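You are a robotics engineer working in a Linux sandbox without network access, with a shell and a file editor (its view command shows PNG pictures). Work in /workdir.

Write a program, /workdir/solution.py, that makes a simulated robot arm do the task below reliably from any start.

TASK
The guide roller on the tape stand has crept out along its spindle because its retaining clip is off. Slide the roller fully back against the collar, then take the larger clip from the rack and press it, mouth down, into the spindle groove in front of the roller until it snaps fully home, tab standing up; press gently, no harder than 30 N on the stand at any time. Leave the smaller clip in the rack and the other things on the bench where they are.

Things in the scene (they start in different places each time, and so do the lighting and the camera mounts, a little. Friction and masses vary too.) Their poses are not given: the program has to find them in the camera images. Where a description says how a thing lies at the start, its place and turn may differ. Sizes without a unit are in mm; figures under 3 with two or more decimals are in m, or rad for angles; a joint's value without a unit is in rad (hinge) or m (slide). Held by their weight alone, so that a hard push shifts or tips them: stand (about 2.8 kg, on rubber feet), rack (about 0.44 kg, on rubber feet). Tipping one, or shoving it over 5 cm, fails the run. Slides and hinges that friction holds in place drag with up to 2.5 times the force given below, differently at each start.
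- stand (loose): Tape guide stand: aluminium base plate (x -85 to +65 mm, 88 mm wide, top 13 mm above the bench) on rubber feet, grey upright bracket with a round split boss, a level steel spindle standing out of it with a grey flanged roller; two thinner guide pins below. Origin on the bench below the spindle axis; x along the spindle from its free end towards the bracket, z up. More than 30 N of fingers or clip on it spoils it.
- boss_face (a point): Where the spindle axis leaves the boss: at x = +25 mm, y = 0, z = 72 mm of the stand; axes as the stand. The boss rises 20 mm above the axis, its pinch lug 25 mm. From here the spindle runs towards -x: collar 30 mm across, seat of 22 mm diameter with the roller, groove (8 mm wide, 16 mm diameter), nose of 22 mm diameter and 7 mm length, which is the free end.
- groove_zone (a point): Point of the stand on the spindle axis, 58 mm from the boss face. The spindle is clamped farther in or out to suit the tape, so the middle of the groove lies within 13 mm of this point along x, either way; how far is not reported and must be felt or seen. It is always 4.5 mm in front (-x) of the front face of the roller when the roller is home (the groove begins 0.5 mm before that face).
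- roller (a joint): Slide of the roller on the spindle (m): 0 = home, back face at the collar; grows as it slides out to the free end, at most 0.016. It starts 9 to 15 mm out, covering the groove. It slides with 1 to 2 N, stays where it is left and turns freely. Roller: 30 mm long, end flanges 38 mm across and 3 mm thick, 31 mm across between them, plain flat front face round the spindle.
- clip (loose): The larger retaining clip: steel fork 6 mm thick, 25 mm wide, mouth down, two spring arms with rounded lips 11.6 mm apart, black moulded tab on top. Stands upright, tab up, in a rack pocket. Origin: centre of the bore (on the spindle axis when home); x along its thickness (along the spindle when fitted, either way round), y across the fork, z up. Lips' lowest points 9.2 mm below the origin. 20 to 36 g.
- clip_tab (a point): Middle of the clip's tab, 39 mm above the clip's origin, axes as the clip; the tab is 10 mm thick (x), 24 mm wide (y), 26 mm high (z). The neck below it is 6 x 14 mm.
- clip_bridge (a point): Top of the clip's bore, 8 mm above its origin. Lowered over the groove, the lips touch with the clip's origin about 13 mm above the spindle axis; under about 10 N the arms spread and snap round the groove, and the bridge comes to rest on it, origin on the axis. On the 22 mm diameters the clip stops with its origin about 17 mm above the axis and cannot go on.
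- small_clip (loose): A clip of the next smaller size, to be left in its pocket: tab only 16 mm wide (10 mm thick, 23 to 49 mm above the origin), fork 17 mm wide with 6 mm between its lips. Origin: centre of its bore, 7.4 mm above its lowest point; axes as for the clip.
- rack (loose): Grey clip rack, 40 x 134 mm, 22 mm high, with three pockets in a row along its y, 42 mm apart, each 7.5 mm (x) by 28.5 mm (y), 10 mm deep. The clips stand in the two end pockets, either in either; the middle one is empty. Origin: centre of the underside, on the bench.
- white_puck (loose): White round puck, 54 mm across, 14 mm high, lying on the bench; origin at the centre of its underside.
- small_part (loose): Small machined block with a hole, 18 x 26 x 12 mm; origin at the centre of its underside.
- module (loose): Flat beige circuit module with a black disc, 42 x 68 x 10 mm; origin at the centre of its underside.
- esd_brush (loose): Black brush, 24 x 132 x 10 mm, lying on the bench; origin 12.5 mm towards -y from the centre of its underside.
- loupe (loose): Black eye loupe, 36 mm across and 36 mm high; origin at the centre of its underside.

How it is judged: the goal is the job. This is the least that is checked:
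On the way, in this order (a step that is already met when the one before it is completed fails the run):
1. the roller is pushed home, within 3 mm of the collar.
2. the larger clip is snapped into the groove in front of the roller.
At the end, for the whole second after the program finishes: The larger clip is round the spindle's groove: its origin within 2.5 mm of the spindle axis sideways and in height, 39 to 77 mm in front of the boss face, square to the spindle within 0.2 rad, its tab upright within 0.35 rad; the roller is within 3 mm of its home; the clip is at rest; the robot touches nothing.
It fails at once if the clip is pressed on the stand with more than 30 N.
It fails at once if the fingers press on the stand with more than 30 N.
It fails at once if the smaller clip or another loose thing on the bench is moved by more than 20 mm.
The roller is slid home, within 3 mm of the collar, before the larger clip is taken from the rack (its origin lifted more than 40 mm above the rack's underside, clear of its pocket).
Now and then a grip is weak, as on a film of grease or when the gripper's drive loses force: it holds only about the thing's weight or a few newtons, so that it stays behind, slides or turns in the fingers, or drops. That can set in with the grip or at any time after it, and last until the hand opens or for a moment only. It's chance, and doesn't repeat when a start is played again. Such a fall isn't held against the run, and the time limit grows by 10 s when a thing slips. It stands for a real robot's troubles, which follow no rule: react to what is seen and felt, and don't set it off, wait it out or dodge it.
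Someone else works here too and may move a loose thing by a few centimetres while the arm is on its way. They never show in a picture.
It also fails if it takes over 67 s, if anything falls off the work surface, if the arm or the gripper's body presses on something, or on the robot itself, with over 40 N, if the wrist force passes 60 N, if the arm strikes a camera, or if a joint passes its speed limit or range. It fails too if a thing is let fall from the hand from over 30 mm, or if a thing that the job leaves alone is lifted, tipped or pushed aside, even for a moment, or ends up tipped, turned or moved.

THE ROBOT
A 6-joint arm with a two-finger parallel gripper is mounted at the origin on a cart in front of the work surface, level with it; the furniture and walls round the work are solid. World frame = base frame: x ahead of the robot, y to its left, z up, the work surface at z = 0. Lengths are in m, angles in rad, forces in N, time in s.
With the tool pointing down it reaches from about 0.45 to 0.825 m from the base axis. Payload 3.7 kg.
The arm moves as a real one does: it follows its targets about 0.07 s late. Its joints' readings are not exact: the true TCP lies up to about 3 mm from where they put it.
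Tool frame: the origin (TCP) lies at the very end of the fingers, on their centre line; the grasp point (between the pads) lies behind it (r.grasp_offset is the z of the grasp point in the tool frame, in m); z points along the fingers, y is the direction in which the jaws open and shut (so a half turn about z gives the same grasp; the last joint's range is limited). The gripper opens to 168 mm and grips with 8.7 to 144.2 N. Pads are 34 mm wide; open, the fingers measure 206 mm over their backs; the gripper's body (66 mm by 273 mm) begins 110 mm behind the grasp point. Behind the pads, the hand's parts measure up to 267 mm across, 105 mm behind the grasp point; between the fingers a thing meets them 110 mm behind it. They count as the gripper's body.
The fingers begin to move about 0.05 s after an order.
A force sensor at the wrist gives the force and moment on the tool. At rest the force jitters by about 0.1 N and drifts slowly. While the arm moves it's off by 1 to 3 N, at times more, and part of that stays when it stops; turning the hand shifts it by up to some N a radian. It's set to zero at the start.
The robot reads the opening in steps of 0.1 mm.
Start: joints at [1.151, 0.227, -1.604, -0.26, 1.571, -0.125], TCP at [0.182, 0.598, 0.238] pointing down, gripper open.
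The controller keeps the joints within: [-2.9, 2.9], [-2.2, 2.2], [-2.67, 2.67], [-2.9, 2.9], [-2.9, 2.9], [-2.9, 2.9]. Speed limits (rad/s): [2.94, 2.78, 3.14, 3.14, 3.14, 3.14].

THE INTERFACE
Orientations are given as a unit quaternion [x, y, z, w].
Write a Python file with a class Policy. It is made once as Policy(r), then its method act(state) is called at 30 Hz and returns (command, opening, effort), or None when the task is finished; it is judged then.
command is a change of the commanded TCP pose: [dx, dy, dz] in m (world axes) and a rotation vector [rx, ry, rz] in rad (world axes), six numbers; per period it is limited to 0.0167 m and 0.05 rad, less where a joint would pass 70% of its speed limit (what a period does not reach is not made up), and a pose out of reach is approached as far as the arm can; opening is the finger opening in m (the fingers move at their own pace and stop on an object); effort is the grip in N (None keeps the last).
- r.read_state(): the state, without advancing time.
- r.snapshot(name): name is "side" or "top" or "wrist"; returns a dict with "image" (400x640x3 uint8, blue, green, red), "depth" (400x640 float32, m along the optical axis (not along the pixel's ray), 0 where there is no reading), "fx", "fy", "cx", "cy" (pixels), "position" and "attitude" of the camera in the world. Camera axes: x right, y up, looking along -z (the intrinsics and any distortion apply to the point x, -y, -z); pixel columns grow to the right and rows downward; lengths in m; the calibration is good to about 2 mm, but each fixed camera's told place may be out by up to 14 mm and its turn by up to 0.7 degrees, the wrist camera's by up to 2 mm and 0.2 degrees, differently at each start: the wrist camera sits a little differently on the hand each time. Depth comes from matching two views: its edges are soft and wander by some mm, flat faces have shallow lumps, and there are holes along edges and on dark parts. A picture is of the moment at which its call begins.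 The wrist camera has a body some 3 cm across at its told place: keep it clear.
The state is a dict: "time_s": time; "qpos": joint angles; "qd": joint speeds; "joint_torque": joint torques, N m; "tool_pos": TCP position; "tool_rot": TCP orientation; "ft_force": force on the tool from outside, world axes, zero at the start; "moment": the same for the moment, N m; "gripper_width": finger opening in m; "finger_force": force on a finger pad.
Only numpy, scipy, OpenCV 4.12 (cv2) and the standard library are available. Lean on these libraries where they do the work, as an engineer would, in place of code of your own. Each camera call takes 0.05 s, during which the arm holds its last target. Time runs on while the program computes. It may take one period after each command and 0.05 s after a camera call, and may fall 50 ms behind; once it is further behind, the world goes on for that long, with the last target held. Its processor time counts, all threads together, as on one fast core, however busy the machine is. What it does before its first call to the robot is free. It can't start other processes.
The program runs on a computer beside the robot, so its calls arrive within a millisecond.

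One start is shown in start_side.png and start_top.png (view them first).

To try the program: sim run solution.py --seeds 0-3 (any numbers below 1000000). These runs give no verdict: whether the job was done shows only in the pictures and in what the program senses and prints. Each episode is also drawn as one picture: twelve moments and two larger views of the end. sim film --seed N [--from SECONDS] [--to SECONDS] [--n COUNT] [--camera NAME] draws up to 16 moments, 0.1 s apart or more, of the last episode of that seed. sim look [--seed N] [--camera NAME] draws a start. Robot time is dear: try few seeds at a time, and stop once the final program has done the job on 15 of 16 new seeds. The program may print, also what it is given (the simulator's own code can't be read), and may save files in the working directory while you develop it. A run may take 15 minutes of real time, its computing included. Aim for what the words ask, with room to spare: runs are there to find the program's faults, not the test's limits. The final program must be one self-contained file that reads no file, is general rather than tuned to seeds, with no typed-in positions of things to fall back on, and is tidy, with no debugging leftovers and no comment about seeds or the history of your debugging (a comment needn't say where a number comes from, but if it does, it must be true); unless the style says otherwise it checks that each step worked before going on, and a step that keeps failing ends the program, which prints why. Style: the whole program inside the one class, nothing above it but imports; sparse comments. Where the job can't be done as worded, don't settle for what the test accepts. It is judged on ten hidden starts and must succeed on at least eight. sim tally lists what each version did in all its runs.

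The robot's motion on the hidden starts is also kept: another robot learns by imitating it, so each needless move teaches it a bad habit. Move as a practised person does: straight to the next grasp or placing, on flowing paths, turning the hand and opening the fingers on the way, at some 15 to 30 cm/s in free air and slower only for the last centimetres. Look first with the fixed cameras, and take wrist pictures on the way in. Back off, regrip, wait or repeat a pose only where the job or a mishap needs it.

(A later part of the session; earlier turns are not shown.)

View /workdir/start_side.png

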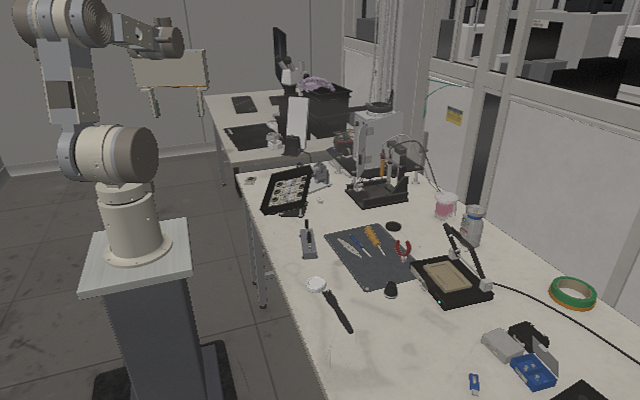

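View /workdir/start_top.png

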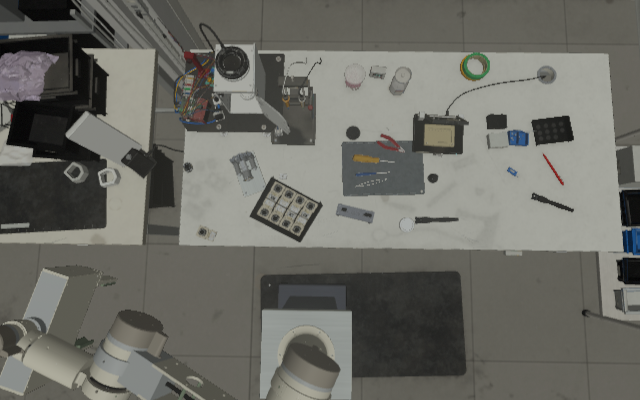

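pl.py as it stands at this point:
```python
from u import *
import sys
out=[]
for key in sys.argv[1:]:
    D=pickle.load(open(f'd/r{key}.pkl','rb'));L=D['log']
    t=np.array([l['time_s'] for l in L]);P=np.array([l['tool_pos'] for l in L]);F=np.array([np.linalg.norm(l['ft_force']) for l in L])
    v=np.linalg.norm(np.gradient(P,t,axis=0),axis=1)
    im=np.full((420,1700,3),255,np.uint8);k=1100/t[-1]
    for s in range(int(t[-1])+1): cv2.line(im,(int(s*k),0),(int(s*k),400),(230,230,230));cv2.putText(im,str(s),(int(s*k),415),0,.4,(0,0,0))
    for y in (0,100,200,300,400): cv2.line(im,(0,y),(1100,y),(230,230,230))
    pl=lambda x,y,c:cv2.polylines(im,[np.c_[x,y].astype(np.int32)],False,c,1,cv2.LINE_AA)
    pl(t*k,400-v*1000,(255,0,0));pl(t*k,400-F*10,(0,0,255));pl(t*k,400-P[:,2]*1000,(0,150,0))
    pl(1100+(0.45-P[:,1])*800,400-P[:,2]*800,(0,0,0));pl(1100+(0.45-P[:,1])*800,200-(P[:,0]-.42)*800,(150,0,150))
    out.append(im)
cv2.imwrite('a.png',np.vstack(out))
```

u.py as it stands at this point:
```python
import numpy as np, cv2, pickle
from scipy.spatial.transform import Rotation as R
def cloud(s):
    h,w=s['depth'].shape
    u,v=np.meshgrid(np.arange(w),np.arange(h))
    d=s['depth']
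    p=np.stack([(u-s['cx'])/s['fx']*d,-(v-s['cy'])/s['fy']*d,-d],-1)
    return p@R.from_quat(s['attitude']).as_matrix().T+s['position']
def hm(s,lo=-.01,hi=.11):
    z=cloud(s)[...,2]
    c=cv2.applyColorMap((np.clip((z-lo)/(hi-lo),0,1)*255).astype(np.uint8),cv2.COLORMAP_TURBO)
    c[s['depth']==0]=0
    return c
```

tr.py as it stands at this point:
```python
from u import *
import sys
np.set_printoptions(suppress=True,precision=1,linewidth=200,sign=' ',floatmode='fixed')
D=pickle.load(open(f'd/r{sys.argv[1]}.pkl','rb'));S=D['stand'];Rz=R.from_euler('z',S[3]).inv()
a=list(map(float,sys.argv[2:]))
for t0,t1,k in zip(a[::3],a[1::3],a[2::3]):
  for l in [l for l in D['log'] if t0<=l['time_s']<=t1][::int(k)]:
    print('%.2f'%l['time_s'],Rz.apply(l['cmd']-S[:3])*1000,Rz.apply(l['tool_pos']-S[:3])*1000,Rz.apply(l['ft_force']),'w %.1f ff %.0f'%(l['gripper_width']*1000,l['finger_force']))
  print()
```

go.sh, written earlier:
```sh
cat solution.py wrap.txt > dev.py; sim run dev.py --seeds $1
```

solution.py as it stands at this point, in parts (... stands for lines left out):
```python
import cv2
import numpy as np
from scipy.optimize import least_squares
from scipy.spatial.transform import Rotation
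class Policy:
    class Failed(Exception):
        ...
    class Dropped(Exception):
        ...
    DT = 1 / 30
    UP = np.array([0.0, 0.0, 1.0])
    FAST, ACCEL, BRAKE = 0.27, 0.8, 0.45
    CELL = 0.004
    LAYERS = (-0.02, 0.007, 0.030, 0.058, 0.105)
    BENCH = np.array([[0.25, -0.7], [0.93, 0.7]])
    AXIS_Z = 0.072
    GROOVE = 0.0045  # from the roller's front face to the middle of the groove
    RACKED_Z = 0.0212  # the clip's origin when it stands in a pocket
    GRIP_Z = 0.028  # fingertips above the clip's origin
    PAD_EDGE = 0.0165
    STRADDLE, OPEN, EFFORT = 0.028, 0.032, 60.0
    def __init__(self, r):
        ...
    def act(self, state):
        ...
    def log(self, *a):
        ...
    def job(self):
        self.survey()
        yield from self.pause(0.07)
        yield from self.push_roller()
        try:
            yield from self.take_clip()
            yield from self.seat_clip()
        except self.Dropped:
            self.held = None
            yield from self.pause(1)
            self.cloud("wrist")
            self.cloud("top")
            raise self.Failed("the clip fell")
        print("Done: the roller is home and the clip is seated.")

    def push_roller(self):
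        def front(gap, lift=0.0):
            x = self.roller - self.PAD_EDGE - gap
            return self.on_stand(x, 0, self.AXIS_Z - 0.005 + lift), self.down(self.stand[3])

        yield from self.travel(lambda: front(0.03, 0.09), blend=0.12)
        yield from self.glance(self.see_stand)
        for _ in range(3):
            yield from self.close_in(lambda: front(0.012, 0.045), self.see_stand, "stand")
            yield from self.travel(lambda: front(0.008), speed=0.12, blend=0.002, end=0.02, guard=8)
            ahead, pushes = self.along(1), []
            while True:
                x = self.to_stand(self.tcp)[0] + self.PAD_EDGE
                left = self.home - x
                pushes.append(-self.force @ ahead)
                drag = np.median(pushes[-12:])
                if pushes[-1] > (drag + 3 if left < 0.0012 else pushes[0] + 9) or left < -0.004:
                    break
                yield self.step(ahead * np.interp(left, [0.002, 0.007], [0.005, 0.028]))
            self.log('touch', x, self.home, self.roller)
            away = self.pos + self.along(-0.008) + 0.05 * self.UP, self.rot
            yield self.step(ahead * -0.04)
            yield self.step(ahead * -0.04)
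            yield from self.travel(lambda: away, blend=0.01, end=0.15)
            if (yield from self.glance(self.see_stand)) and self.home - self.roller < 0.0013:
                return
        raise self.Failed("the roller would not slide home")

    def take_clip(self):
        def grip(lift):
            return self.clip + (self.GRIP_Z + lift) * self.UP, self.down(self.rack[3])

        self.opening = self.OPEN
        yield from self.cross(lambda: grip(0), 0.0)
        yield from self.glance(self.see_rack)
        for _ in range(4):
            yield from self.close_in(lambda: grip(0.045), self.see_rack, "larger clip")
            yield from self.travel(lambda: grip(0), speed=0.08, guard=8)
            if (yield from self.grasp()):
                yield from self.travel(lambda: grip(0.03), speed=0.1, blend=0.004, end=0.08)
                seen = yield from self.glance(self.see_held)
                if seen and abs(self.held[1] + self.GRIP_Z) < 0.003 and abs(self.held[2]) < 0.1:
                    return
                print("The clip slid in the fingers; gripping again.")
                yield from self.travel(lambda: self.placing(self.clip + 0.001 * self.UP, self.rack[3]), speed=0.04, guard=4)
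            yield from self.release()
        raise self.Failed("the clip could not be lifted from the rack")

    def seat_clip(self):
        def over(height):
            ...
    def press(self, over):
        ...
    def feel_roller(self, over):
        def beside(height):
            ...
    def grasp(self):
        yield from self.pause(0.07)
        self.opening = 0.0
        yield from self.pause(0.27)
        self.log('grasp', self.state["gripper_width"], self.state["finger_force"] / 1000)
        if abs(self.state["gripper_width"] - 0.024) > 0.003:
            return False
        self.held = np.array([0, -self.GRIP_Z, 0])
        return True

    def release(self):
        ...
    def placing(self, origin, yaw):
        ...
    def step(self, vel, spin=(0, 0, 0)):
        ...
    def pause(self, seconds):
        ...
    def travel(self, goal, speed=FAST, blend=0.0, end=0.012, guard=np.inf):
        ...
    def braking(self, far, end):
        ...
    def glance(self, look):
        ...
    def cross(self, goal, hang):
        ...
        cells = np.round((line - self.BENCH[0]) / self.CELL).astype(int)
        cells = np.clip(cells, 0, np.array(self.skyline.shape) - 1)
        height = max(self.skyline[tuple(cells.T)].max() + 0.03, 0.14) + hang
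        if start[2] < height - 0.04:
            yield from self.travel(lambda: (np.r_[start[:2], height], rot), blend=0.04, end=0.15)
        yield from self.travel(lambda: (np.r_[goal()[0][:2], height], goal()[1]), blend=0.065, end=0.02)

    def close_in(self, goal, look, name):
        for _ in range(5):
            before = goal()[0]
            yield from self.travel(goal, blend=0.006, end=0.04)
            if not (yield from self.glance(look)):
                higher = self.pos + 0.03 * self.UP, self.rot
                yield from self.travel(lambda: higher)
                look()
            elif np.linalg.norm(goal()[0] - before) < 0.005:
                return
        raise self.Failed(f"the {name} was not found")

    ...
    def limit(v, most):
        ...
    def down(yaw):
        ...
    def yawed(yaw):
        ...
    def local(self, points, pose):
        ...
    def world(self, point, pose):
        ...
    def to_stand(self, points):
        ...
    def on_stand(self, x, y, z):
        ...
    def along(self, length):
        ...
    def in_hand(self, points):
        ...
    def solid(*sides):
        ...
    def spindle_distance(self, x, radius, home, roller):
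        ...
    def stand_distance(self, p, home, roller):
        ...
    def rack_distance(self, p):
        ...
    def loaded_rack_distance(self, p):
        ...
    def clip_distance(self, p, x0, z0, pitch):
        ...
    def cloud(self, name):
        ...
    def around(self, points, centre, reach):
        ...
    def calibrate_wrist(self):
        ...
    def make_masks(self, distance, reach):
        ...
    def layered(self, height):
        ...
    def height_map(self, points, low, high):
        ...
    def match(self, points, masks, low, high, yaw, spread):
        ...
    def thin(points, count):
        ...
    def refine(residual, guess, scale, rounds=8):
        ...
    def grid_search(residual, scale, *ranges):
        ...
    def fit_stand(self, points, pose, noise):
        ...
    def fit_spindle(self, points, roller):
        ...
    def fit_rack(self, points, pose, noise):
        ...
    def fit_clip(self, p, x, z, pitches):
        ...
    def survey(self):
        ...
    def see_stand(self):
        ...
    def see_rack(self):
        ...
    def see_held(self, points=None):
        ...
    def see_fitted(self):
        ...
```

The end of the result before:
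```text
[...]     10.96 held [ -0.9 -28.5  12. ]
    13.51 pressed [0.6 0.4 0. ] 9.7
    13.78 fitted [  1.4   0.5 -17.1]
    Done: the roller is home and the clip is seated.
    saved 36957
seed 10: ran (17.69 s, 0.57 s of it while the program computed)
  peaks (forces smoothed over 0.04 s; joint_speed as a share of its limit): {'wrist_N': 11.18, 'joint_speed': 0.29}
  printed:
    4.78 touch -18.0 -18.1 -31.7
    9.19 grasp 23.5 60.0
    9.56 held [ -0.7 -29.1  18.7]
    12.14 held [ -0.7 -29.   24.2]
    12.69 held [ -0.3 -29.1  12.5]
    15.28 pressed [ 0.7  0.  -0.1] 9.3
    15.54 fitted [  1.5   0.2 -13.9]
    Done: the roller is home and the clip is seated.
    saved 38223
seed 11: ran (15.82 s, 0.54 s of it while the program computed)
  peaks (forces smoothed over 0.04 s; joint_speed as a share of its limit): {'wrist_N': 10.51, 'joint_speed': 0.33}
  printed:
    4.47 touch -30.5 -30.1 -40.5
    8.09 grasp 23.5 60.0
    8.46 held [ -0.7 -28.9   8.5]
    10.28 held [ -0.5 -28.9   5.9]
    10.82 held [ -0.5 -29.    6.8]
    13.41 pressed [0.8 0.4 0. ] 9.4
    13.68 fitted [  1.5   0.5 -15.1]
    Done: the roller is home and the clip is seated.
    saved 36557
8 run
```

```bash
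cd /workdir; python3 pl.py 36775 36957 38223; python3 - <<'E'
from u import *
import glob
for k,t in(('36775',2.9),('36957',2.6),('38154',2.7),('39586',1.9)):
    D=pickle.load(open(f'd/r{k}.pkl','rb'));l=min(D['log'],key=lambda l:abs(l['time_s']-t));S=D['stand']
    print(k,(R.from_euler('z',-S[3]).apply(l['tool_pos']-S[:3])*1000).round(),[round(s['st']['time_s'],2) for s in D['shots']][2:6])
for f in glob.glob('d/r*.pkl'):
    D=pickle.load(open(f,'rb'));K=D['rack'];best=[]
    for s in D['shots']:
        if s['name']=='wrist' and np.linalg.norm(s['st']['tool_pos'][:2]-K[:2])<.16:
            P=cloud(s);ok=cv2.erode((s['depth']>0.19).astype(np.uint8),np.ones((5,5)))>0
            P=P[ok];H=R.from_quat(s['st']['tool_rot']).inv().apply(P-s['st']['tool_pos']);P=P[(abs(H[:,0])>.04)|(abs(H[:,1])>.07)|(H[:,2]>.12)|1>0]
            p=R.from_euler('z',-K[3]).apply(P-K[:3]);p=p[(p[:,2]>.042)&(p[:,2]<.13)&(np.hypot(p[:,0],abs(p[:,1])-.042)>.025)]
            H=R.from_quat(s['st']['tool_rot']).inv().apply(R.from_euler('z',K[3]).apply(p)+K[:3]-s['st']['tool_pos']);p=p[~((abs(H[:,0])<.03)&(abs(H[:,1])<.045))]
            d=np.hypot(np.maximum(abs(p[:,0])-.017,0),np.maximum(abs(p[:,1])-.077,0))
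            if len(d)>20: best.append(round(np.sort(d)[20]*1000))
    print(f,K.round(3),D['stand'].round(3),best)
E
```

View /workdir/a.png

```text
36775 [-107.   16.  168.] [2.58, 3.33, 3.58, 5.93]
36957 [-57.  48. 177.] [2.31, 3.09, 3.41, 5.69]
38154 [-106.   35.  165.] [2.29, 3.04, 3.26, 4.78]
39586 [-167.  121.  212.] [2.09, 2.77, 4.76, 6.34]
d/r38154.pkl [ 0.457 -0.141 -0.001 -0.591] [ 0.635  0.292 -0.002  0.011] [30, 28, 28]
d/r38223.pkl [ 0.474 -0.22  -0.001  0.115] [ 0.613  0.329 -0.001  0.073] [103, 114]
d/r36557.pkl [ 0.471 -0.109 -0.002 -0.124] [ 0.585  0.33  -0.002  0.223] [8, 11, 11]
d/r39837.pkl [ 0.525 -0.142 -0.001 -0.137] [ 0.616  0.263 -0.002  0.211] [24, 19, 19]
d/r38696.pkl [ 0.475 -0.138 -0.002  0.387] [ 0.586  0.291 -0.002  0.117] [37, 36, 35, 36]
d/r36775.pkl [ 0.471 -0.234 -0.001 -0.389] [ 0.664  0.254 -0.002  0.192] [114, 111, 114]
d/r37203.pkl [ 0.517 -0.327 -0.002  0.138] [ 0.59   0.297 -0.002  0.419] [203]
d/r36768.pkl [ 0.52  -0.121 -0.001 -0.581] [ 0.603  0.247 -0.001  0.266] [27, 26, 31]
d/r38825.pkl [ 0.46  -0.234 -0.001 -0.706] [ 0.551  0.268 -0.001  0.483] [122, 125, 126]
d/r36957.pkl [ 0.459 -0.103 -0.002  0.178] [ 0.546  0.256 -0.002  0.396] [14, 9, 8, 13]
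d/r39586.pkl [ 0.449 -0.101 -0.002 -0.032] [ 0.551  0.357 -0.002  0.295] [24, 3, 11]
d/r39178.pkl [ 0.486 -0.181 -0.001  0.271] [ 0.598  0.291 -0.001  0.186] [64, 61, 61]
```

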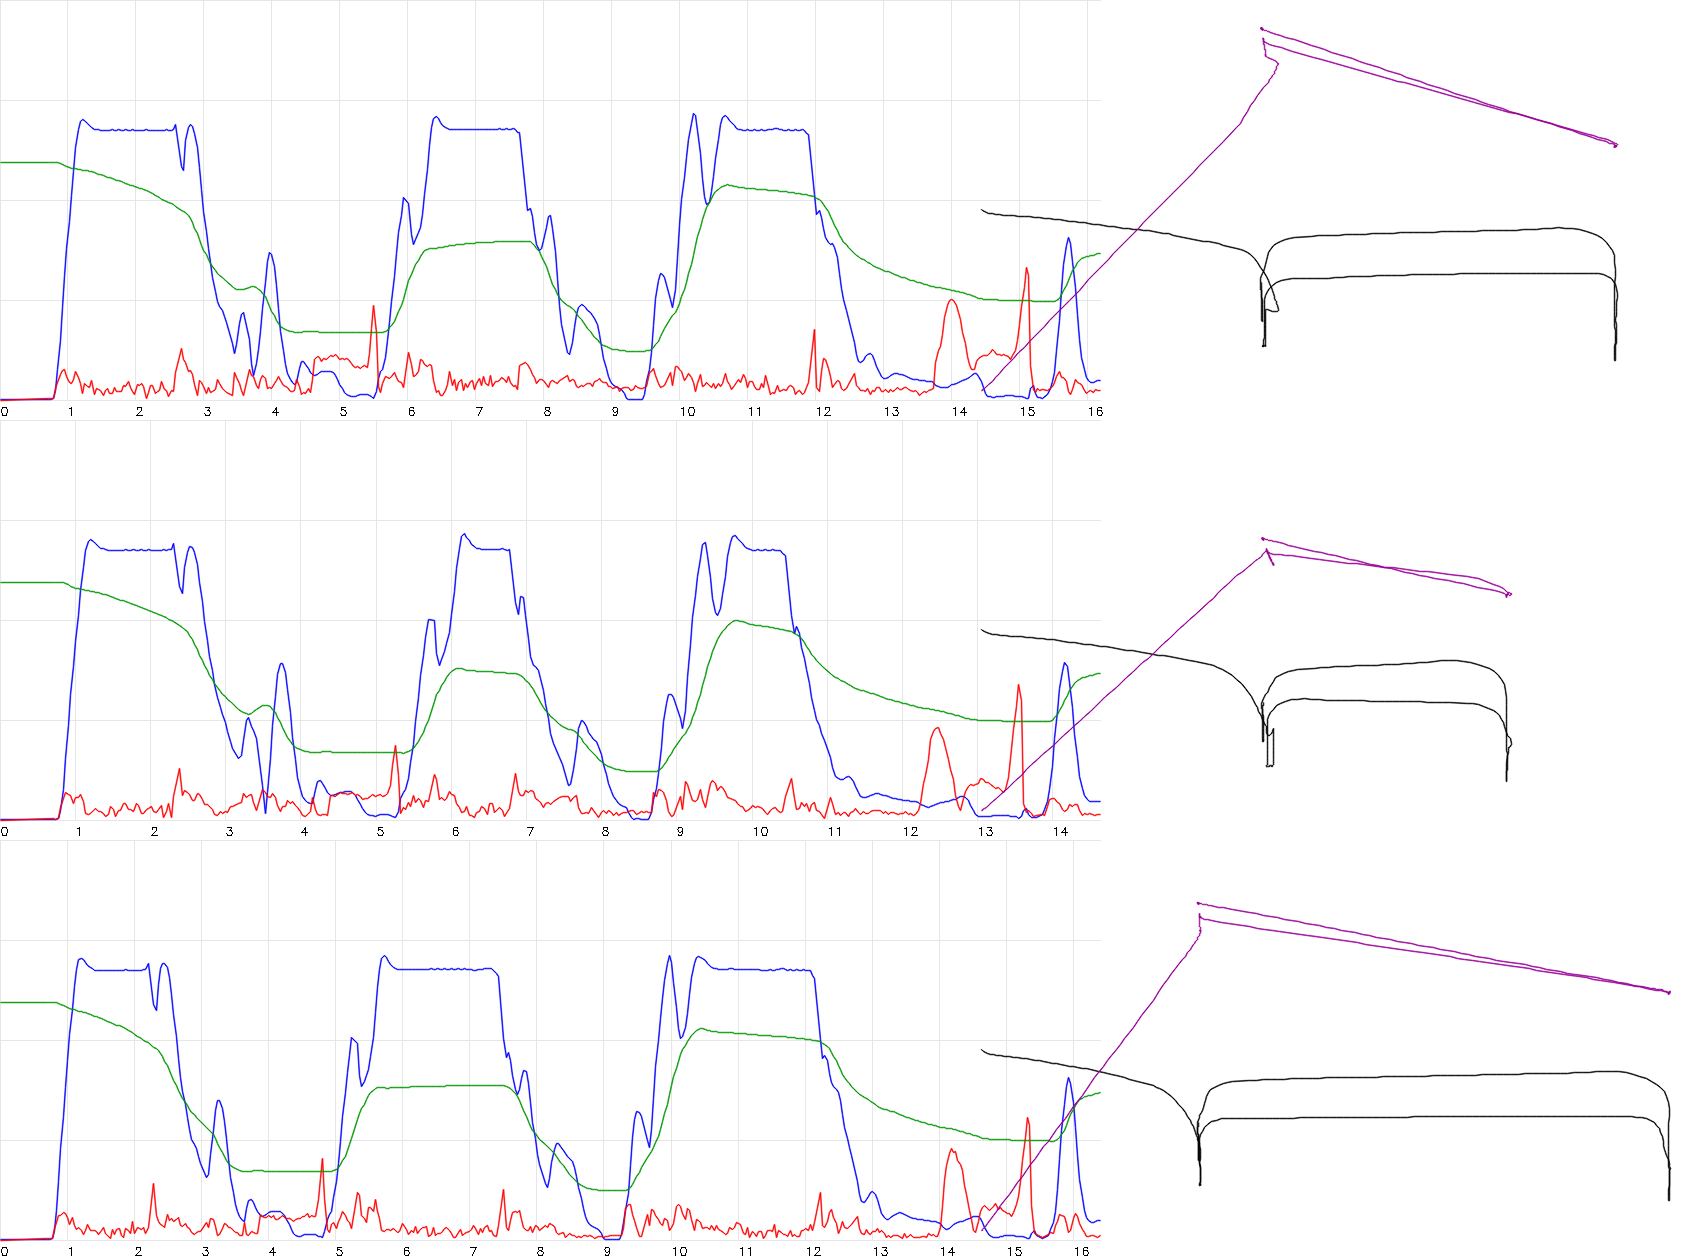

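```bash
cd /workdir; python3 - <<'E'
s=open('solution.py').read()
def rep(a,b,n=1):
    global s
    assert s.count(a)>=1,a
    s=s.replace(a,b)
rep('''        try:
            yield from self.take_clip()
            yield from self.seat_clip()
        except self.Dropped:
            self.held = None
            yield from self.pause(1)
            self.cloud("wrist")
            self.cloud("top")
            raise self.Failed("the clip fell")
        print("Done: the roller is home and the clip is seated.")
''','''        for _ in range(3):
            try:
                yield from self.take_clip()
                yield from self.seat_clip()
                print("Done: the roller is home and the clip is seated.")
                return
            except self.Dropped:
                print("The clip has left the fingers.")
                self.log('dropped', self.tcp)
                yield from self.release()
                self.cloud("wrist")
                self.cloud("top")
        raise self.Failed("the clip keeps slipping out of the fingers")
''')
rep('''grip(0.03), speed=0.1, blend=0.004, end=0.08)''','''grip(0.018), speed=0.07, blend=0.004, end=0.07)''')
rep("abs(self.held[1] + self.GRIP_Z) < 0.003","abs(self.held[1] + self.GRIP_Z) < 0.004")
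rep('''0.024) > 0.003:''','''0.024) > 0.003 or self.state["finger_force"] < self.EFFORT / 3:''')
rep('def close_in(self, goal, look, name):','def close_in(self, goal, look, name, end=0.04):')
rep('blend=0.006, end=0.04)','blend=0.006, end=end)')
rep('''front(0.012, 0.045), self.see_stand, "stand")''','''front(0.012, 0.05), self.see_stand, "stand", 0.08)''')
rep('speed=0.12, blend=0.002','speed=0.1, blend=0.002')
rep('''grip(0.045), self.see_rack, "larger clip")''','''grip(0.048), self.see_rack, "larger clip", 0.06)''')
open('solution.py','w').write(s)
E
sh go.sh 12-27 > o1.txt 2>&1; grep -e ^seed -e peaks -e Done -e Stop -e 'clip' -e saved -e Err o1.txt | grep -v drawn
```

```text
seed 12: ran (17.02 s, 0.6 s of it while the program computed)
  peaks (forces smoothed over 0.04 s; joint_speed as a share of its limit): {'wrist_N': 8.22, 'joint_speed': 0.33}
    Done: the roller is home and the clip is seated.
    saved 36994
seed 13: ran (17.45 s, 0.58 s of it while the program computed)
  peaks (forces smoothed over 0.04 s; joint_speed as a share of its limit): {'wrist_N': 8.28, 'joint_speed': 0.23}; upsets: ['stand was moved 32 mm at 2.1 s']
    The clip slid in the fingers; gripping again.
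    10.28 no clip 584.1 [ 494.7 -149.    -1.3  223.5]
    10.87 no clip 649.4 [ 494.7 -149.3   -1.4  220.9]
    11.28 no clip 613.6 [ 494.9 -149.8   -1.4  221.4]
    12.2 no clip 634.8 [ 494.8 -149.2   -1.4  223.2]
    12.62 no clip 603.2 [ 494.7 -149.1   -1.4  222.8]
    13.5 no clip 637.9 [ 494.8 -149.3   -1.4  222.8]
    13.92 no clip 623.2 [ 494.7 -148.9   -1.4  225.6]
    14.8 no clip 646.2 [ 494.8 -149.4   -1.4  222. ]
    15.22 no clip 614.2 [ 494.9 -150.    -1.4  225.1]
    16.1 no clip 648.9 [ 495.  -149.6   -1.4  219.8]
    Stopped: the larger clip was not found
    saved 39363
seed 14: ran (16.49 s, 0.59 s of it while the program computed)
  peaks (forces smoothed over 0.04 s; joint_speed as a share of its limit): {'wrist_N': 10.25, 'joint_speed': 0.34}
    6.71 no clip 556.3 [ 480.7 -140.5   -2.1  300.5]
    Done: the roller is home and the clip is seated.
    saved 36759
seed 15: ran (16.62 s, 0.57 s of it while the program computed)
  peaks (forces smoothed over 0.04 s; joint_speed as a share of its limit): {'wrist_N': 9.06, 'joint_speed': 0.34}
    Done: the roller is home and the clip is seated.
    saved 37717
seed 16: ran (16.31 s, 0.56 s of it while the program computed)
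  peaks (forces smoothed over 0.04 s; joint_speed as a share of its limit): {'wrist_N': 10.71, 'joint_speed': 0.29}; upsets: ['stand was moved 20 mm at 2.3 s']
    Done: the roller is home and the clip is seated.
    saved 35936
seed 17: ran (17.14 s, 0.56 s of it while the program computed)
  peaks (forces smoothed over 0.04 s; joint_speed as a share of its limit): {'wrist_N': 11.29, 'joint_speed': 0.33}
    Done: the roller is home and the clip is seated.
    saved 38508
seed 18: ran (18.1 s, 0.57 s of it while the program computed)
  peaks (forces smoothed over 0.04 s; joint_speed as a share of its limit): {'wrist_N': 10.73, 'joint_speed': 0.29}; upsets: ['stand was moved 35 mm at 2.7 s']
    Done: the roller is home and the clip is seated.
    saved 36574
seed 19: ran (16.66 s, 0.57 s of it while the program computed)
  peaks (forces smoothed over 0.04 s; joint_speed as a share of its limit): {'wrist_N': 11.52, 'joint_speed': 0.29}
    Done: the roller is home and the clip is seated.
    saved 37802
seed 20: ran (17.75 s, 0.55 s of it while the program computed)
  peaks (forces smoothed over 0.04 s; joint_speed as a share of its limit): {'wrist_N': 10.13, 'joint_speed': 0.32}; upsets: ['stand was moved 26 mm at 2.3 s']
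    Done: the roller is home and the clip is seated.
    saved 39925
seed 21: ran (16.11 s, 0.53 s of it while the program computed)
  peaks (forces smoothed over 0.04 s; joint_speed as a share of its limit): {'wrist_N': 9.95, 'joint_speed': 0.29}
    Done: the roller is home and the clip is seated.
    saved 39237
seed 22: ran (16.79 s, 0.54 s of it while the program computed)
  peaks (forces smoothed over 0.04 s; joint_speed as a share of its limit): {'wrist_N': 10.51, 'joint_speed': 0.31}
    Done: the roller is home and the clip is seated.
    saved 38983
seed 23: ran (17.58 s, 0.6 s of it while the program computed)
  peaks (forces smoothed over 0.04 s; joint_speed as a share of its limit): {'wrist_N': 10.8, 'joint_speed': 0.31}; upsets: ['stand was moved 27 mm at 2.1 s']
    Done: the roller is home and the clip is seated.
    saved 37590
seed 24: ran (17.37 s, 0.6 s of it while the program computed)
  peaks (forces smoothed over 0.04 s; joint_speed as a share of its limit): {'wrist_N': 10.55, 'joint_speed': 0.3}; upsets: ['stand was moved 35 mm at 2.4 s']
    Done: the roller is home and the clip is seated.
    saved 38848
seed 25: ran (15.67 s, 0.56 s of it while the program computed)
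  peaks (forces smoothed over 0.04 s; joint_speed as a share of its limit): {'wrist_N': 7.72, 'joint_speed': 0.36}
    Done: the roller is home and the clip is seated.
    saved 37302
seed 26: ran (16.53 s, 0.55 s of it while the program computed)
  peaks (forces smoothed over 0.04 s; joint_speed as a share of its limit): {'wrist_N': 12.17, 'joint_speed': 0.33}
    Done: the roller is home and the clip is seated.
    saved 36393
seed 27: ran (16.36 s, 0.54 s of it while the program computed)
  peaks (forces smoothed over 0.04 s; joint_speed as a share of its limit): {'wrist_N': 8.66, 'joint_speed': 0.3}; upsets: ['stand was moved 32 mm at 2.0 s']
    Done: the roller is home and the clip is seated.
    saved 38256
```

```bash
cd /workdir; grep -A32 '^seed 13: ran' o1.txt; python3 tr.py 39363 8.5 10.4 1;  python3 - <<'E'
from u import *
D=pickle.load(open('d/r39363.pkl','rb'))
z=lambda im:cv2.resize(im[110:310,230:430],None,fx=3,fy=3,interpolation=cv2.INTER_CUBIC)
s=[x for x in D['shots'] if x['st']['time_s']>7.5][:6];print([x['st']['time_s'] for x in s])
cv2.imwrite('a.png',np.vstack([np.hstack([z(x['image']) for x in s[:3]]),np.hstack([z(x['image']) for x in s[3:]])]))
E
```

View /workdir/a.png

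```text
seed 13: ran (17.45 s, 0.58 s of it while the program computed)
  peaks (forces smoothed over 0.04 s; joint_speed as a share of its limit): {'wrist_N': 8.28, 'joint_speed': 0.23}; upsets: ['stand was moved 32 mm at 2.1 s']
  printed:
    0.0 survey 646.1 756.4 [614.6 343.5   0.   82.5] [ 515.1 -143.8    0.   203.4] [ 523.6 -184.9   21.2] 40.0
    2.15 stand 695.9 899.0 [577.3 305.5  -1.8  72.1] [-25.  -38.4] tcp [-133.3  112.9  200.4]
    2.9 stand 766.0 904.8 [577.  306.   -1.7  65.1] [-26.  -38.5] tcp [-66.4  -0.7 124.4]
    4.68 touch -26.0 -26.0 -38.5
    5.15 stand 696.4 885.7 [577.4 306.1  -1.6  65.5] [-26.1 -26.5] tcp [-48.6  -0.8 101.9]
    6.93 rack 478.1 [ 495.1 -151.6   -1.7  223.6] 0.1 -40.2 20.8 [-0.2 21.3  7.5] tcp [ 20.3  77.  132.8]
    7.48 rack 605.9 [ 494.7 -149.4   -1.4  224.2] 0.2 -42.0 21.7 [ 0.2 21.3 -0.7] tcp [ 1.   0.8 86.3]
    8.67 grasp 23.5 60.0
    8.97 held [ -0.7 -34.4  12. ]
    The clip slid in the fingers; gripping again.
    10.28 no clip 584.1 [ 494.7 -149.    -1.3  223.5]
    10.87 no clip 649.4 [ 494.7 -149.3   -1.4  220.9]
    11.28 no clip 613.6 [ 494.9 -149.8   -1.4  221.4]
    12.2 no clip 634.8 [ 494.8 -149.2   -1.4  223.2]
    12.62 no clip 603.2 [ 494.7 -149.1   -1.4  222.8]
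    13.5 no clip 637.9 [ 494.8 -149.3   -1.4  222.8]
    13.92 no clip 623.2 [ 494.7 -148.9   -1.4  225.6]
    14.8 no clip 646.2 [ 494.8 -149.4   -1.4  222. ]
    15.22 no clip 614.2 [ 494.9 -150.    -1.4  225.1]
    16.1 no clip 648.9 [ 495.  -149.6   -1.4  219.8]
    Stopped: the larger clip was not found
    saved 39363
seed 14: ran (16.49 s, 0.59 s of it while the program computed)
  peaks (forces smoothed over 0.04 s; joint_speed as a share of its limit): {'wrist_N': 10.25, 'joint_speed': 0.34}
  printed:
    0.0 survey 646.9 788.6 [619.8 310.2   0.  147.5] [ 483.2 -125.3    0.   331.7] [469.5 -85.6  21.2] 52.6
    2.26 stand 537.4 875.2 [619.1 295.5  -2.1 160.2] [-26.  -40.2] tcp [-162.3  104.6  199.2]
    3.01 stand 771.2 907.6 [622.2 296.1  -1.5 156.3] [-29.2 -43.3] tcp [-73.8   1.8 125.5]
    4.83 touch -29.2 -29.2 -43.3
    5.29 stand 694.3 886.7 [621.9 295.9  -1.5 155.4] [-29.2 -29.3] tcp [-51.2  -0.5 102.8]
8.50 [-105.4 -490.5   49.5] [-105.2 -490.2   50.5] [ 0.5  0.3 -0.0] w 28.7 ff 0
8.53 [-105.4 -490.5   49.5] [-105.2 -490.2   50.5] [ 0.7  0.3  0.1] w 24.6 ff 0
8.57 [-105.4 -490.5   49.5] [-105.2 -490.2   50.5] [ 0.5  0.4  0.4] w 23.5 ff 60
8.60 [-105.4 -490.5   49.5] [-105.2 -490.1   50.5] [ 0.4  0.3  0.3] w 23.5 ff 60
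8.63 [-105.4 -490.5   49.5] [-105.1 -490.1   50.5] [ 0.5  0.3  0.4] w 23.5 ff 60
8.67 [-105.4 -490.5   50.2] [-105.1 -490.1   50.5] [ 0.6  0.3  0.3] w 23.5 ff 60
8.70 [-105.4 -490.5   51.4] [-105.1 -490.1   50.5] [ 0.6  0.1  0.4] w 23.5 ff 60
8.73 [-105.4 -490.5   53.3] [-105.1 -490.1   50.6] [ 1.0  0.3 -0.1] w 23.5 ff 60
8.77 [-105.4 -490.5   55.6] [-105.4 -489.9   50.7] [ 1.2 -0.2 -0.2] w 23.9 ff 19
8.80 [-105.4 -490.5   57.9] [-106.1 -489.5   50.9] [ 0.1  0.5 -1.6] w 24.0 ff 6
8.83 [-105.4 -490.5   60.3] [-106.8 -489.0   51.8] [-0.2  0.7 -2.4] w 24.0 ff 3
8.87 [-105.4 -490.5   62.6] [-107.1 -488.8   53.6] [-0.5 -0.3 -2.3] w 24.0 ff 3
8.90 [-105.4 -490.5   64.9] [-106.9 -489.0   56.3] [-0.3  0.4 -1.4] w 24.0 ff 3
8.93 [-105.4 -490.5   69.0] [-106.4 -489.3   59.6] [-0.8  0.9 -1.0] w 24.0 ff 3
8.97 [-105.2 -490.5   71.2] [-105.8 -489.7   63.1] [-0.4  0.2 -0.3] w 24.0 ff 3
9.05 [-105.1 -490.5   71.8] [-104.4 -490.6   71.3] [ 0.8  0.3  1.9] w 24.0 ff 3
9.08 [-105.0 -490.5   71.8] [-103.8 -491.0   73.6] [ 0.5  0.1  2.1] w 24.0 ff 3
9.12 [-105.0 -490.5   71.2] [-103.5 -491.0   75.0] [ 0.4 -0.2  1.6] w 24.0 ff 3
9.15 [-104.9 -490.4   69.9] [-103.4 -490.9   75.6] [ 0.3  0.1  1.2] w 24.0 ff 3
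9.18 [-104.9 -490.4   68.6] [-103.4 -490.9   75.5] [ 0.8  0.2  1.6] w 24.0 ff 3
9.22 [-104.8 -490.4   67.3] [-103.5 -490.8   74.8] [-0.2  0.8  0.3] w 24.0 ff 3
9.25 [-104.8 -490.4   65.9] [-103.3 -490.8   73.7] [ 0.6  0.4  0.8] w 24.0 ff 3
9.28 [-104.8 -490.4   64.6] [-103.2 -490.8   72.1] [ 0.4  0.0  0.9] w 24.0 ff 3
9.32 [-104.8 -490.4   63.3] [-103.5 -490.7   70.0] [ 0.5 -0.0  0.3] w 24.0 ff 3
9.35 [-104.7 -490.4   62.0] [-103.9 -490.4   67.6] [ 0.2  0.3 -0.2] w 24.0 ff 3
9.38 [-104.7 -490.4   60.9] [-104.4 -490.1   65.4] [-0.1  0.4 -0.3] w 24.0 ff 3
9.42 [-104.7 -490.4   60.0] [-104.8 -489.8   63.4] [ 0.3  0.6 -0.2] w 24.0 ff 3
9.45 [-104.7 -490.4   59.2] [-105.0 -489.7   61.7] [ 0.2  0.6  0.0] w 24.0 ff 3
9.48 [-104.7 -490.4   58.5] [-105.1 -489.6   60.3] [ 0.2  0.3 -0.2] w 24.0 ff 3
9.52 [-104.7 -490.4   57.8] [-105.2 -489.6   59.3] [ 0.3  0.1 -0.1] w 24.0 ff 3
9.55 [-104.7 -490.4   57.3] [-105.1 -489.6   58.6] [ 0.5  0.3 -0.2] w 24.0 ff 3
9.58 [-104.7 -490.4   56.9] [-105.0 -489.7   58.1] [ 0.2  0.5  0.2] w 24.0 ff 3
9.62 [-104.7 -490.4   56.9] [-104.9 -489.8   57.8] [ 0.5  0.6  0.4] w 24.0 ff 3
9.65 [-104.7 -490.4   56.9] [-104.7 -489.8   57.5] [ 0.5  0.5  0.3] w 24.0 ff 3
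9.68 [-104.7 -490.4   56.9] [-104.7 -489.9   57.4] [ 0.6  0.3  0.3] w 24.5 ff 0
9.72 [-104.7 -490.4   56.9] [-104.7 -489.9   57.3] [ 0.6  0.4  0.0] w 27.4 ff 0
9.75 [-104.7 -490.4   56.9] [-104.7 -489.9   57.3] [ 0.6  0.4  0.4] w 29.6 ff 0
9.78 [-104.7 -490.4   56.9] [-104.7 -489.9   57.3] [ 0.5  0.3  0.4] w 30.8 ff 0
9.82 [-104.7 -490.4   56.9] [-104.7 -489.9   57.3] [ 0.4  0.2  0.2] w 31.4 ff 0
9.85 [-104.8 -490.4   57.5] [-104.7 -489.9   57.3] [ 0.4  0.3  0.2] w 31.7 ff 0
9.88 [-104.8 -490.4   58.7] [-104.6 -489.9   57.4] [ 0.5  0.4  0.1] w 31.8 ff 0
9.92 [-104.8 -490.4   60.6] [-104.6 -489.9   57.5] [ 0.9  0.2  0.1] w 31.9 ff 0
9.95 [-104.9 -490.4   63.1] [-104.8 -489.8   57.8] [ 1.0  0.1 -0.0] w 31.9 ff 0
9.98 [-104.9 -490.4   66.2] [-105.4 -489.4   58.2] [ 0.6  0.3 -1.0] w 31.9 ff 0
10.02 [-104.9 -490.4   69.9] [-106.1 -489.0   59.2] [ 0.3  0.8 -2.1] w 32.0 ff 0
10.05 [-105.0 -490.5   74.3] [-106.6 -488.7   61.2] [-0.2  0.8 -2.4] w 32.0 ff 0
10.08 [-105.0 -490.5   79.3] [-106.7 -488.6   64.2] [ 0.2  0.3 -1.8] w 32.0 ff 0
10.12 [-105.0 -490.5   83.7] [-106.6 -488.6   68.1] [ 0.4  0.4 -1.3] w 32.0 ff 0
10.15 [-105.1 -490.5   87.5] [-106.5 -488.7   72.7] [ 1.0  0.3 -1.8] w 32.0 ff 0
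10.18 [-105.1 -490.5   90.8] [-106.2 -488.9   77.9] [ 0.7  0.9 -1.4] w 32.0 ff 0
10.22 [-105.2 -490.5   93.7] [-105.6 -489.3   83.4] [ 0.9  0.8 -0.3] w 32.0 ff 0
10.25 [-105.2 -490.5   98.8] [-104.9 -489.8   88.7] [ 1.2  0.8  1.5] w 32.0 ff 0
10.28 [-105.2 -490.5  105.7] [-104.3 -490.1   93.3] [ 0.5 -0.2  2.7] w 32.0 ff 0
10.37 [-105.2 -490.5  109.2] [-103.9 -490.4  102.0] [ 1.2 -0.5  3.4] w 32.0 ff 0
10.40 [-105.2 -490.5  112.2] [-104.2 -490.2  104.1] [ 1.1 -0.1  0.0] w 32.0 ff 0

[8.9667, 10.2833, 10.8667, 11.2833, 12.2, 12.6167]
```

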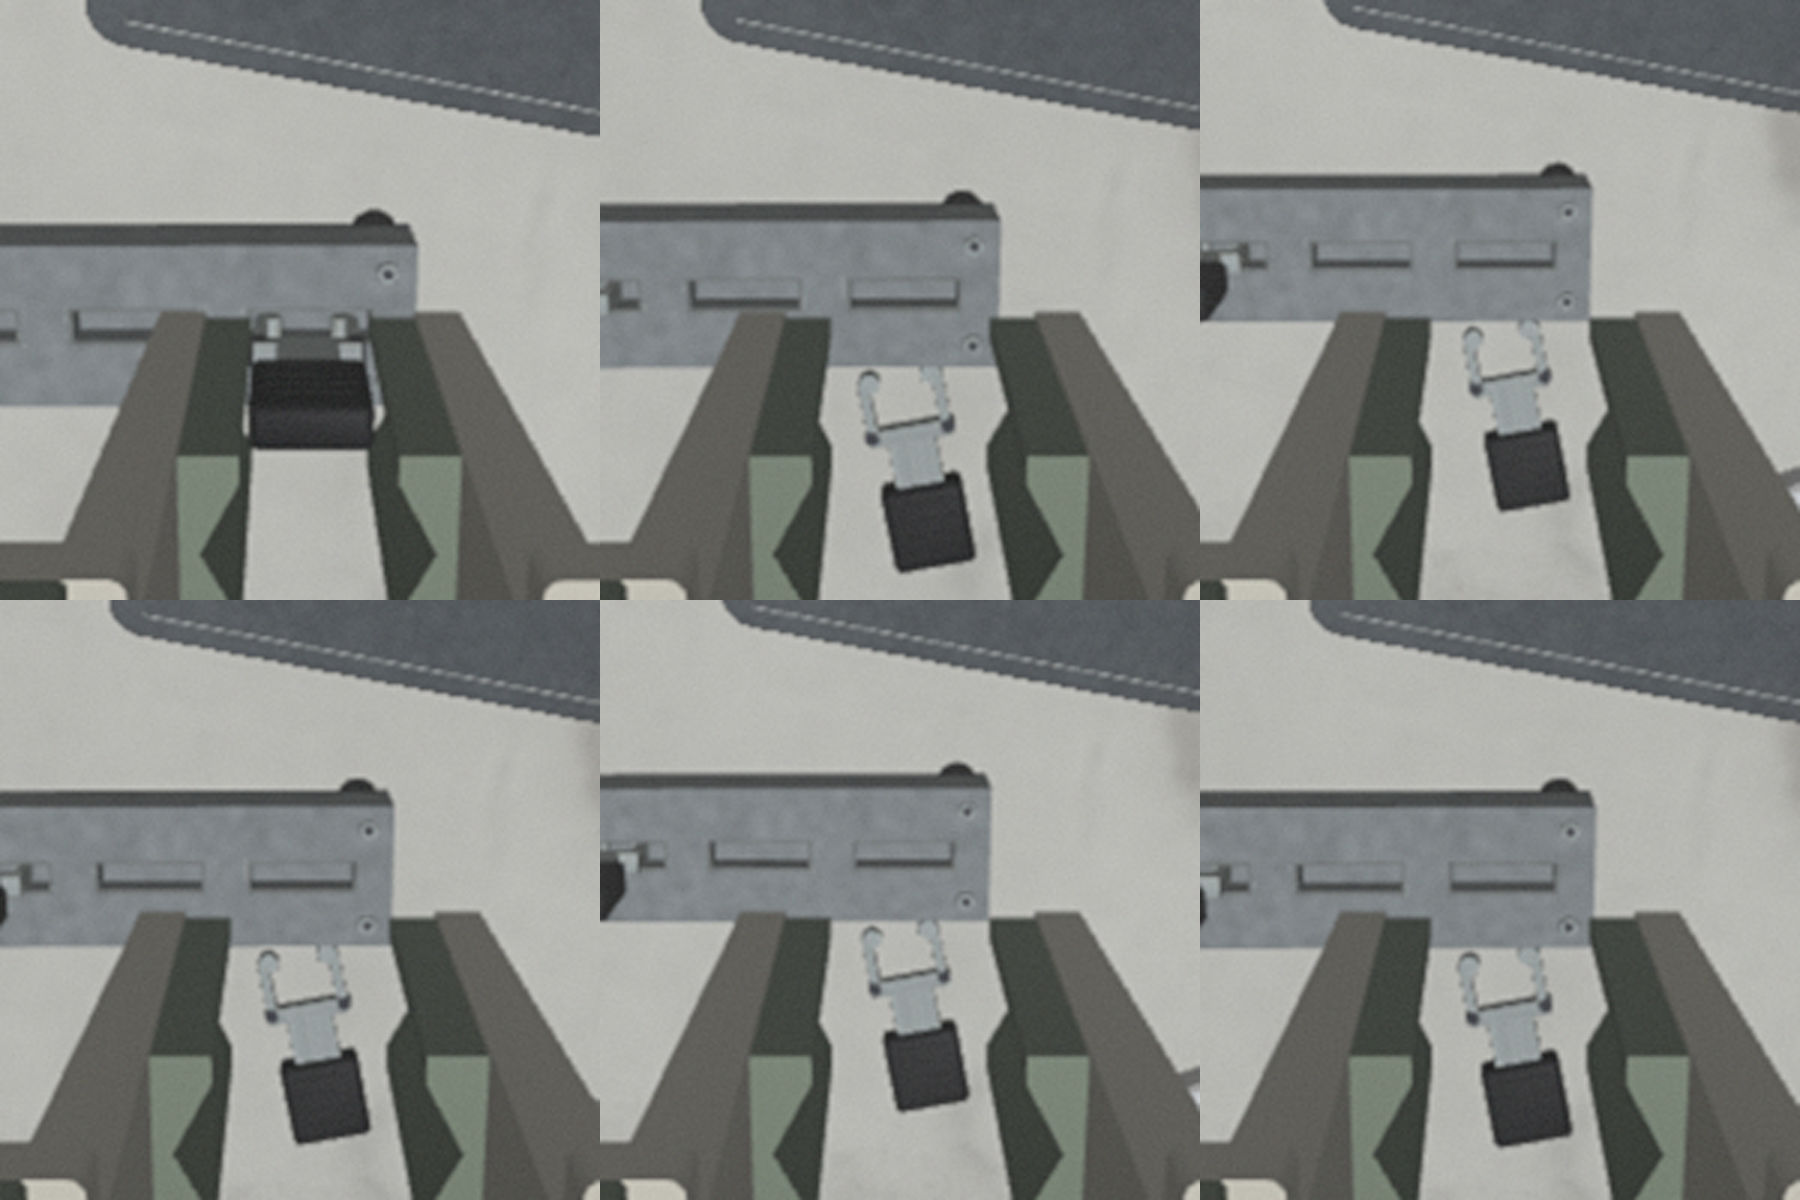

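```bash
cd /workdir; python3 - <<'E'
from u import *
import glob
for f in glob.glob('d/r*.pkl'):
    L=pickle.load(open(f,'rb'))['log']
    h=[l for l in L if l['open']==0][8:]
    w=[l['time_s'] for l in h if l['finger_force']<45]
    print(f,len(h),w[:1],w[-1:],round(max(l['cpu'] for l in L[2:]),3))
E
grep -e pressed -e fitted o1.txt | paste - - ; grep held o1.txt | awk '{print $(NF-1)}' | tr '\n' ' '
```

```text
d/r38154.pkl 168 [] [] 0.162
d/r38223.pkl 179 [] [] 0.087
d/r36557.pkl 156 [] [] 0.094
d/r39837.pkl 151 [] [] 0.096
d/r36759.pkl 158 [] [] 0.085
d/r38696.pkl 160 [] [] 0.086
d/r39237.pkl 161 [] [] 0.083
d/r38508.pkl 175 [] [] 0.084
d/r36994.pkl 173 [8.8167] [13.3] 0.085
d/r37802.pkl 164 [] [] 0.083
d/r36775.pkl 166 [] [] 0.094
d/r37590.pkl 177 [] [] 0.08
d/r37203.pkl 177 [] [] 0.086
d/r37717.pkl 164 [] [] 0.079
d/r39925.pkl 161 [] [] 0.088
d/r38848.pkl 163 [] [] 0.095
d/r36393.pkl 163 [] [] 0.087
d/r36768.pkl 160 [] [] 0.096
d/r38983.pkl 169 [9.0083] [9.1083] 0.084
d/r38825.pkl 212 [] [] 0.078
d/r36957.pkl 144 [] [] 0.1
d/r36574.pkl 171 [] [] 0.082
d/r39586.pkl 152 [] [] 0.093
d/r35936.pkl 157 [] [] 0.085
d/r37302.pkl 156 [8.325] [12.1583] 0.096
d/r38256.pkl 165 [] [] 0.09
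d/r39178.pkl 169 [] [] 0.093
d/r39363.pkl 27 [8.7667] [9.5833] 0.068
    14.6 pressed [-0.  -0.  -3.1] -2.5	    14.87 fitted [ -0.    0.1 -11.8]
    14.07 pressed [ 0.6 -0.1  0. ] 8.1	    14.34 fitted [ 1.2  0.3 -8.6]
    14.2 pressed [ 0.9  0.1 -0.3] 8.5	    14.47 fitted [  2.1   0.1 -24. ]
    13.89 pressed [ 0.7  0.3 -0.4] 9.3	    14.16 fitted [  1.6   0.  -13.1]
    14.72 pressed [ 0.5  0.3 -0.1] 9.2	    14.99 fitted [  1.7   0.4 -19.7]
    15.68 pressed [ 0.5  0.  -0.1] 8.3	    15.95 fitted [ 0.3  0.3 16.8]
    14.24 pressed [0.5 0.2 0.1] 9.8	    14.51 fitted [  0.8   0.5 -16.1]
    15.33 pressed [ 0.6  0.2 -0.4] 8.3	    15.6 fitted [  1.7  -0.1 -24.1]
    13.69 pressed [0.7 0.4 0. ] 9.1	    13.96 fitted [  1.3   0.3 -16.6]
    14.38 pressed [0.8 0.3 0.1] 9.1	    14.64 fitted [0.2 0.4 6.3]
    15.17 pressed [0.8 0.3 0.1] 9.2	    15.43 fitted [  1.6   0.6 -17.8]
    14.95 pressed [0.9 0.  0. ] 8.7	    15.22 fitted [  1.5   0.4 -28.6]
    13.26 pressed [-0.2 -0.1 -3.1] -3.4	    13.53 fitted [-0.   0.1 -3.9]
    14.12 pressed [ 0.9  0.1 -0.3] 10.0	    14.38 fitted [ 1.5  0.1 -9.8]
    13.94 pressed [0.8 0.4 0. ] 8.3	    14.21 fitted [ 0.9  0.3 -4.7]
-29.6 -29.5 -29.6 12. -28.5 -28.6 -28.6 -29.2 -29.3 -29.4 10. -29. -29.1 -28.8 -28.8 -28.8 -29. -29. 16. -28.7 -28.8 11. -29.2 -29.2 -29.2 -28.6 -28.6 -28.6 -28.7 -32.7 -32.7 -28.9 -28.9 -28.9 -28.4 -28.5 -28.5 -28.7 -28.7 6. -29.3 -29.3 15. -28.7 -28.8 -28.8
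```

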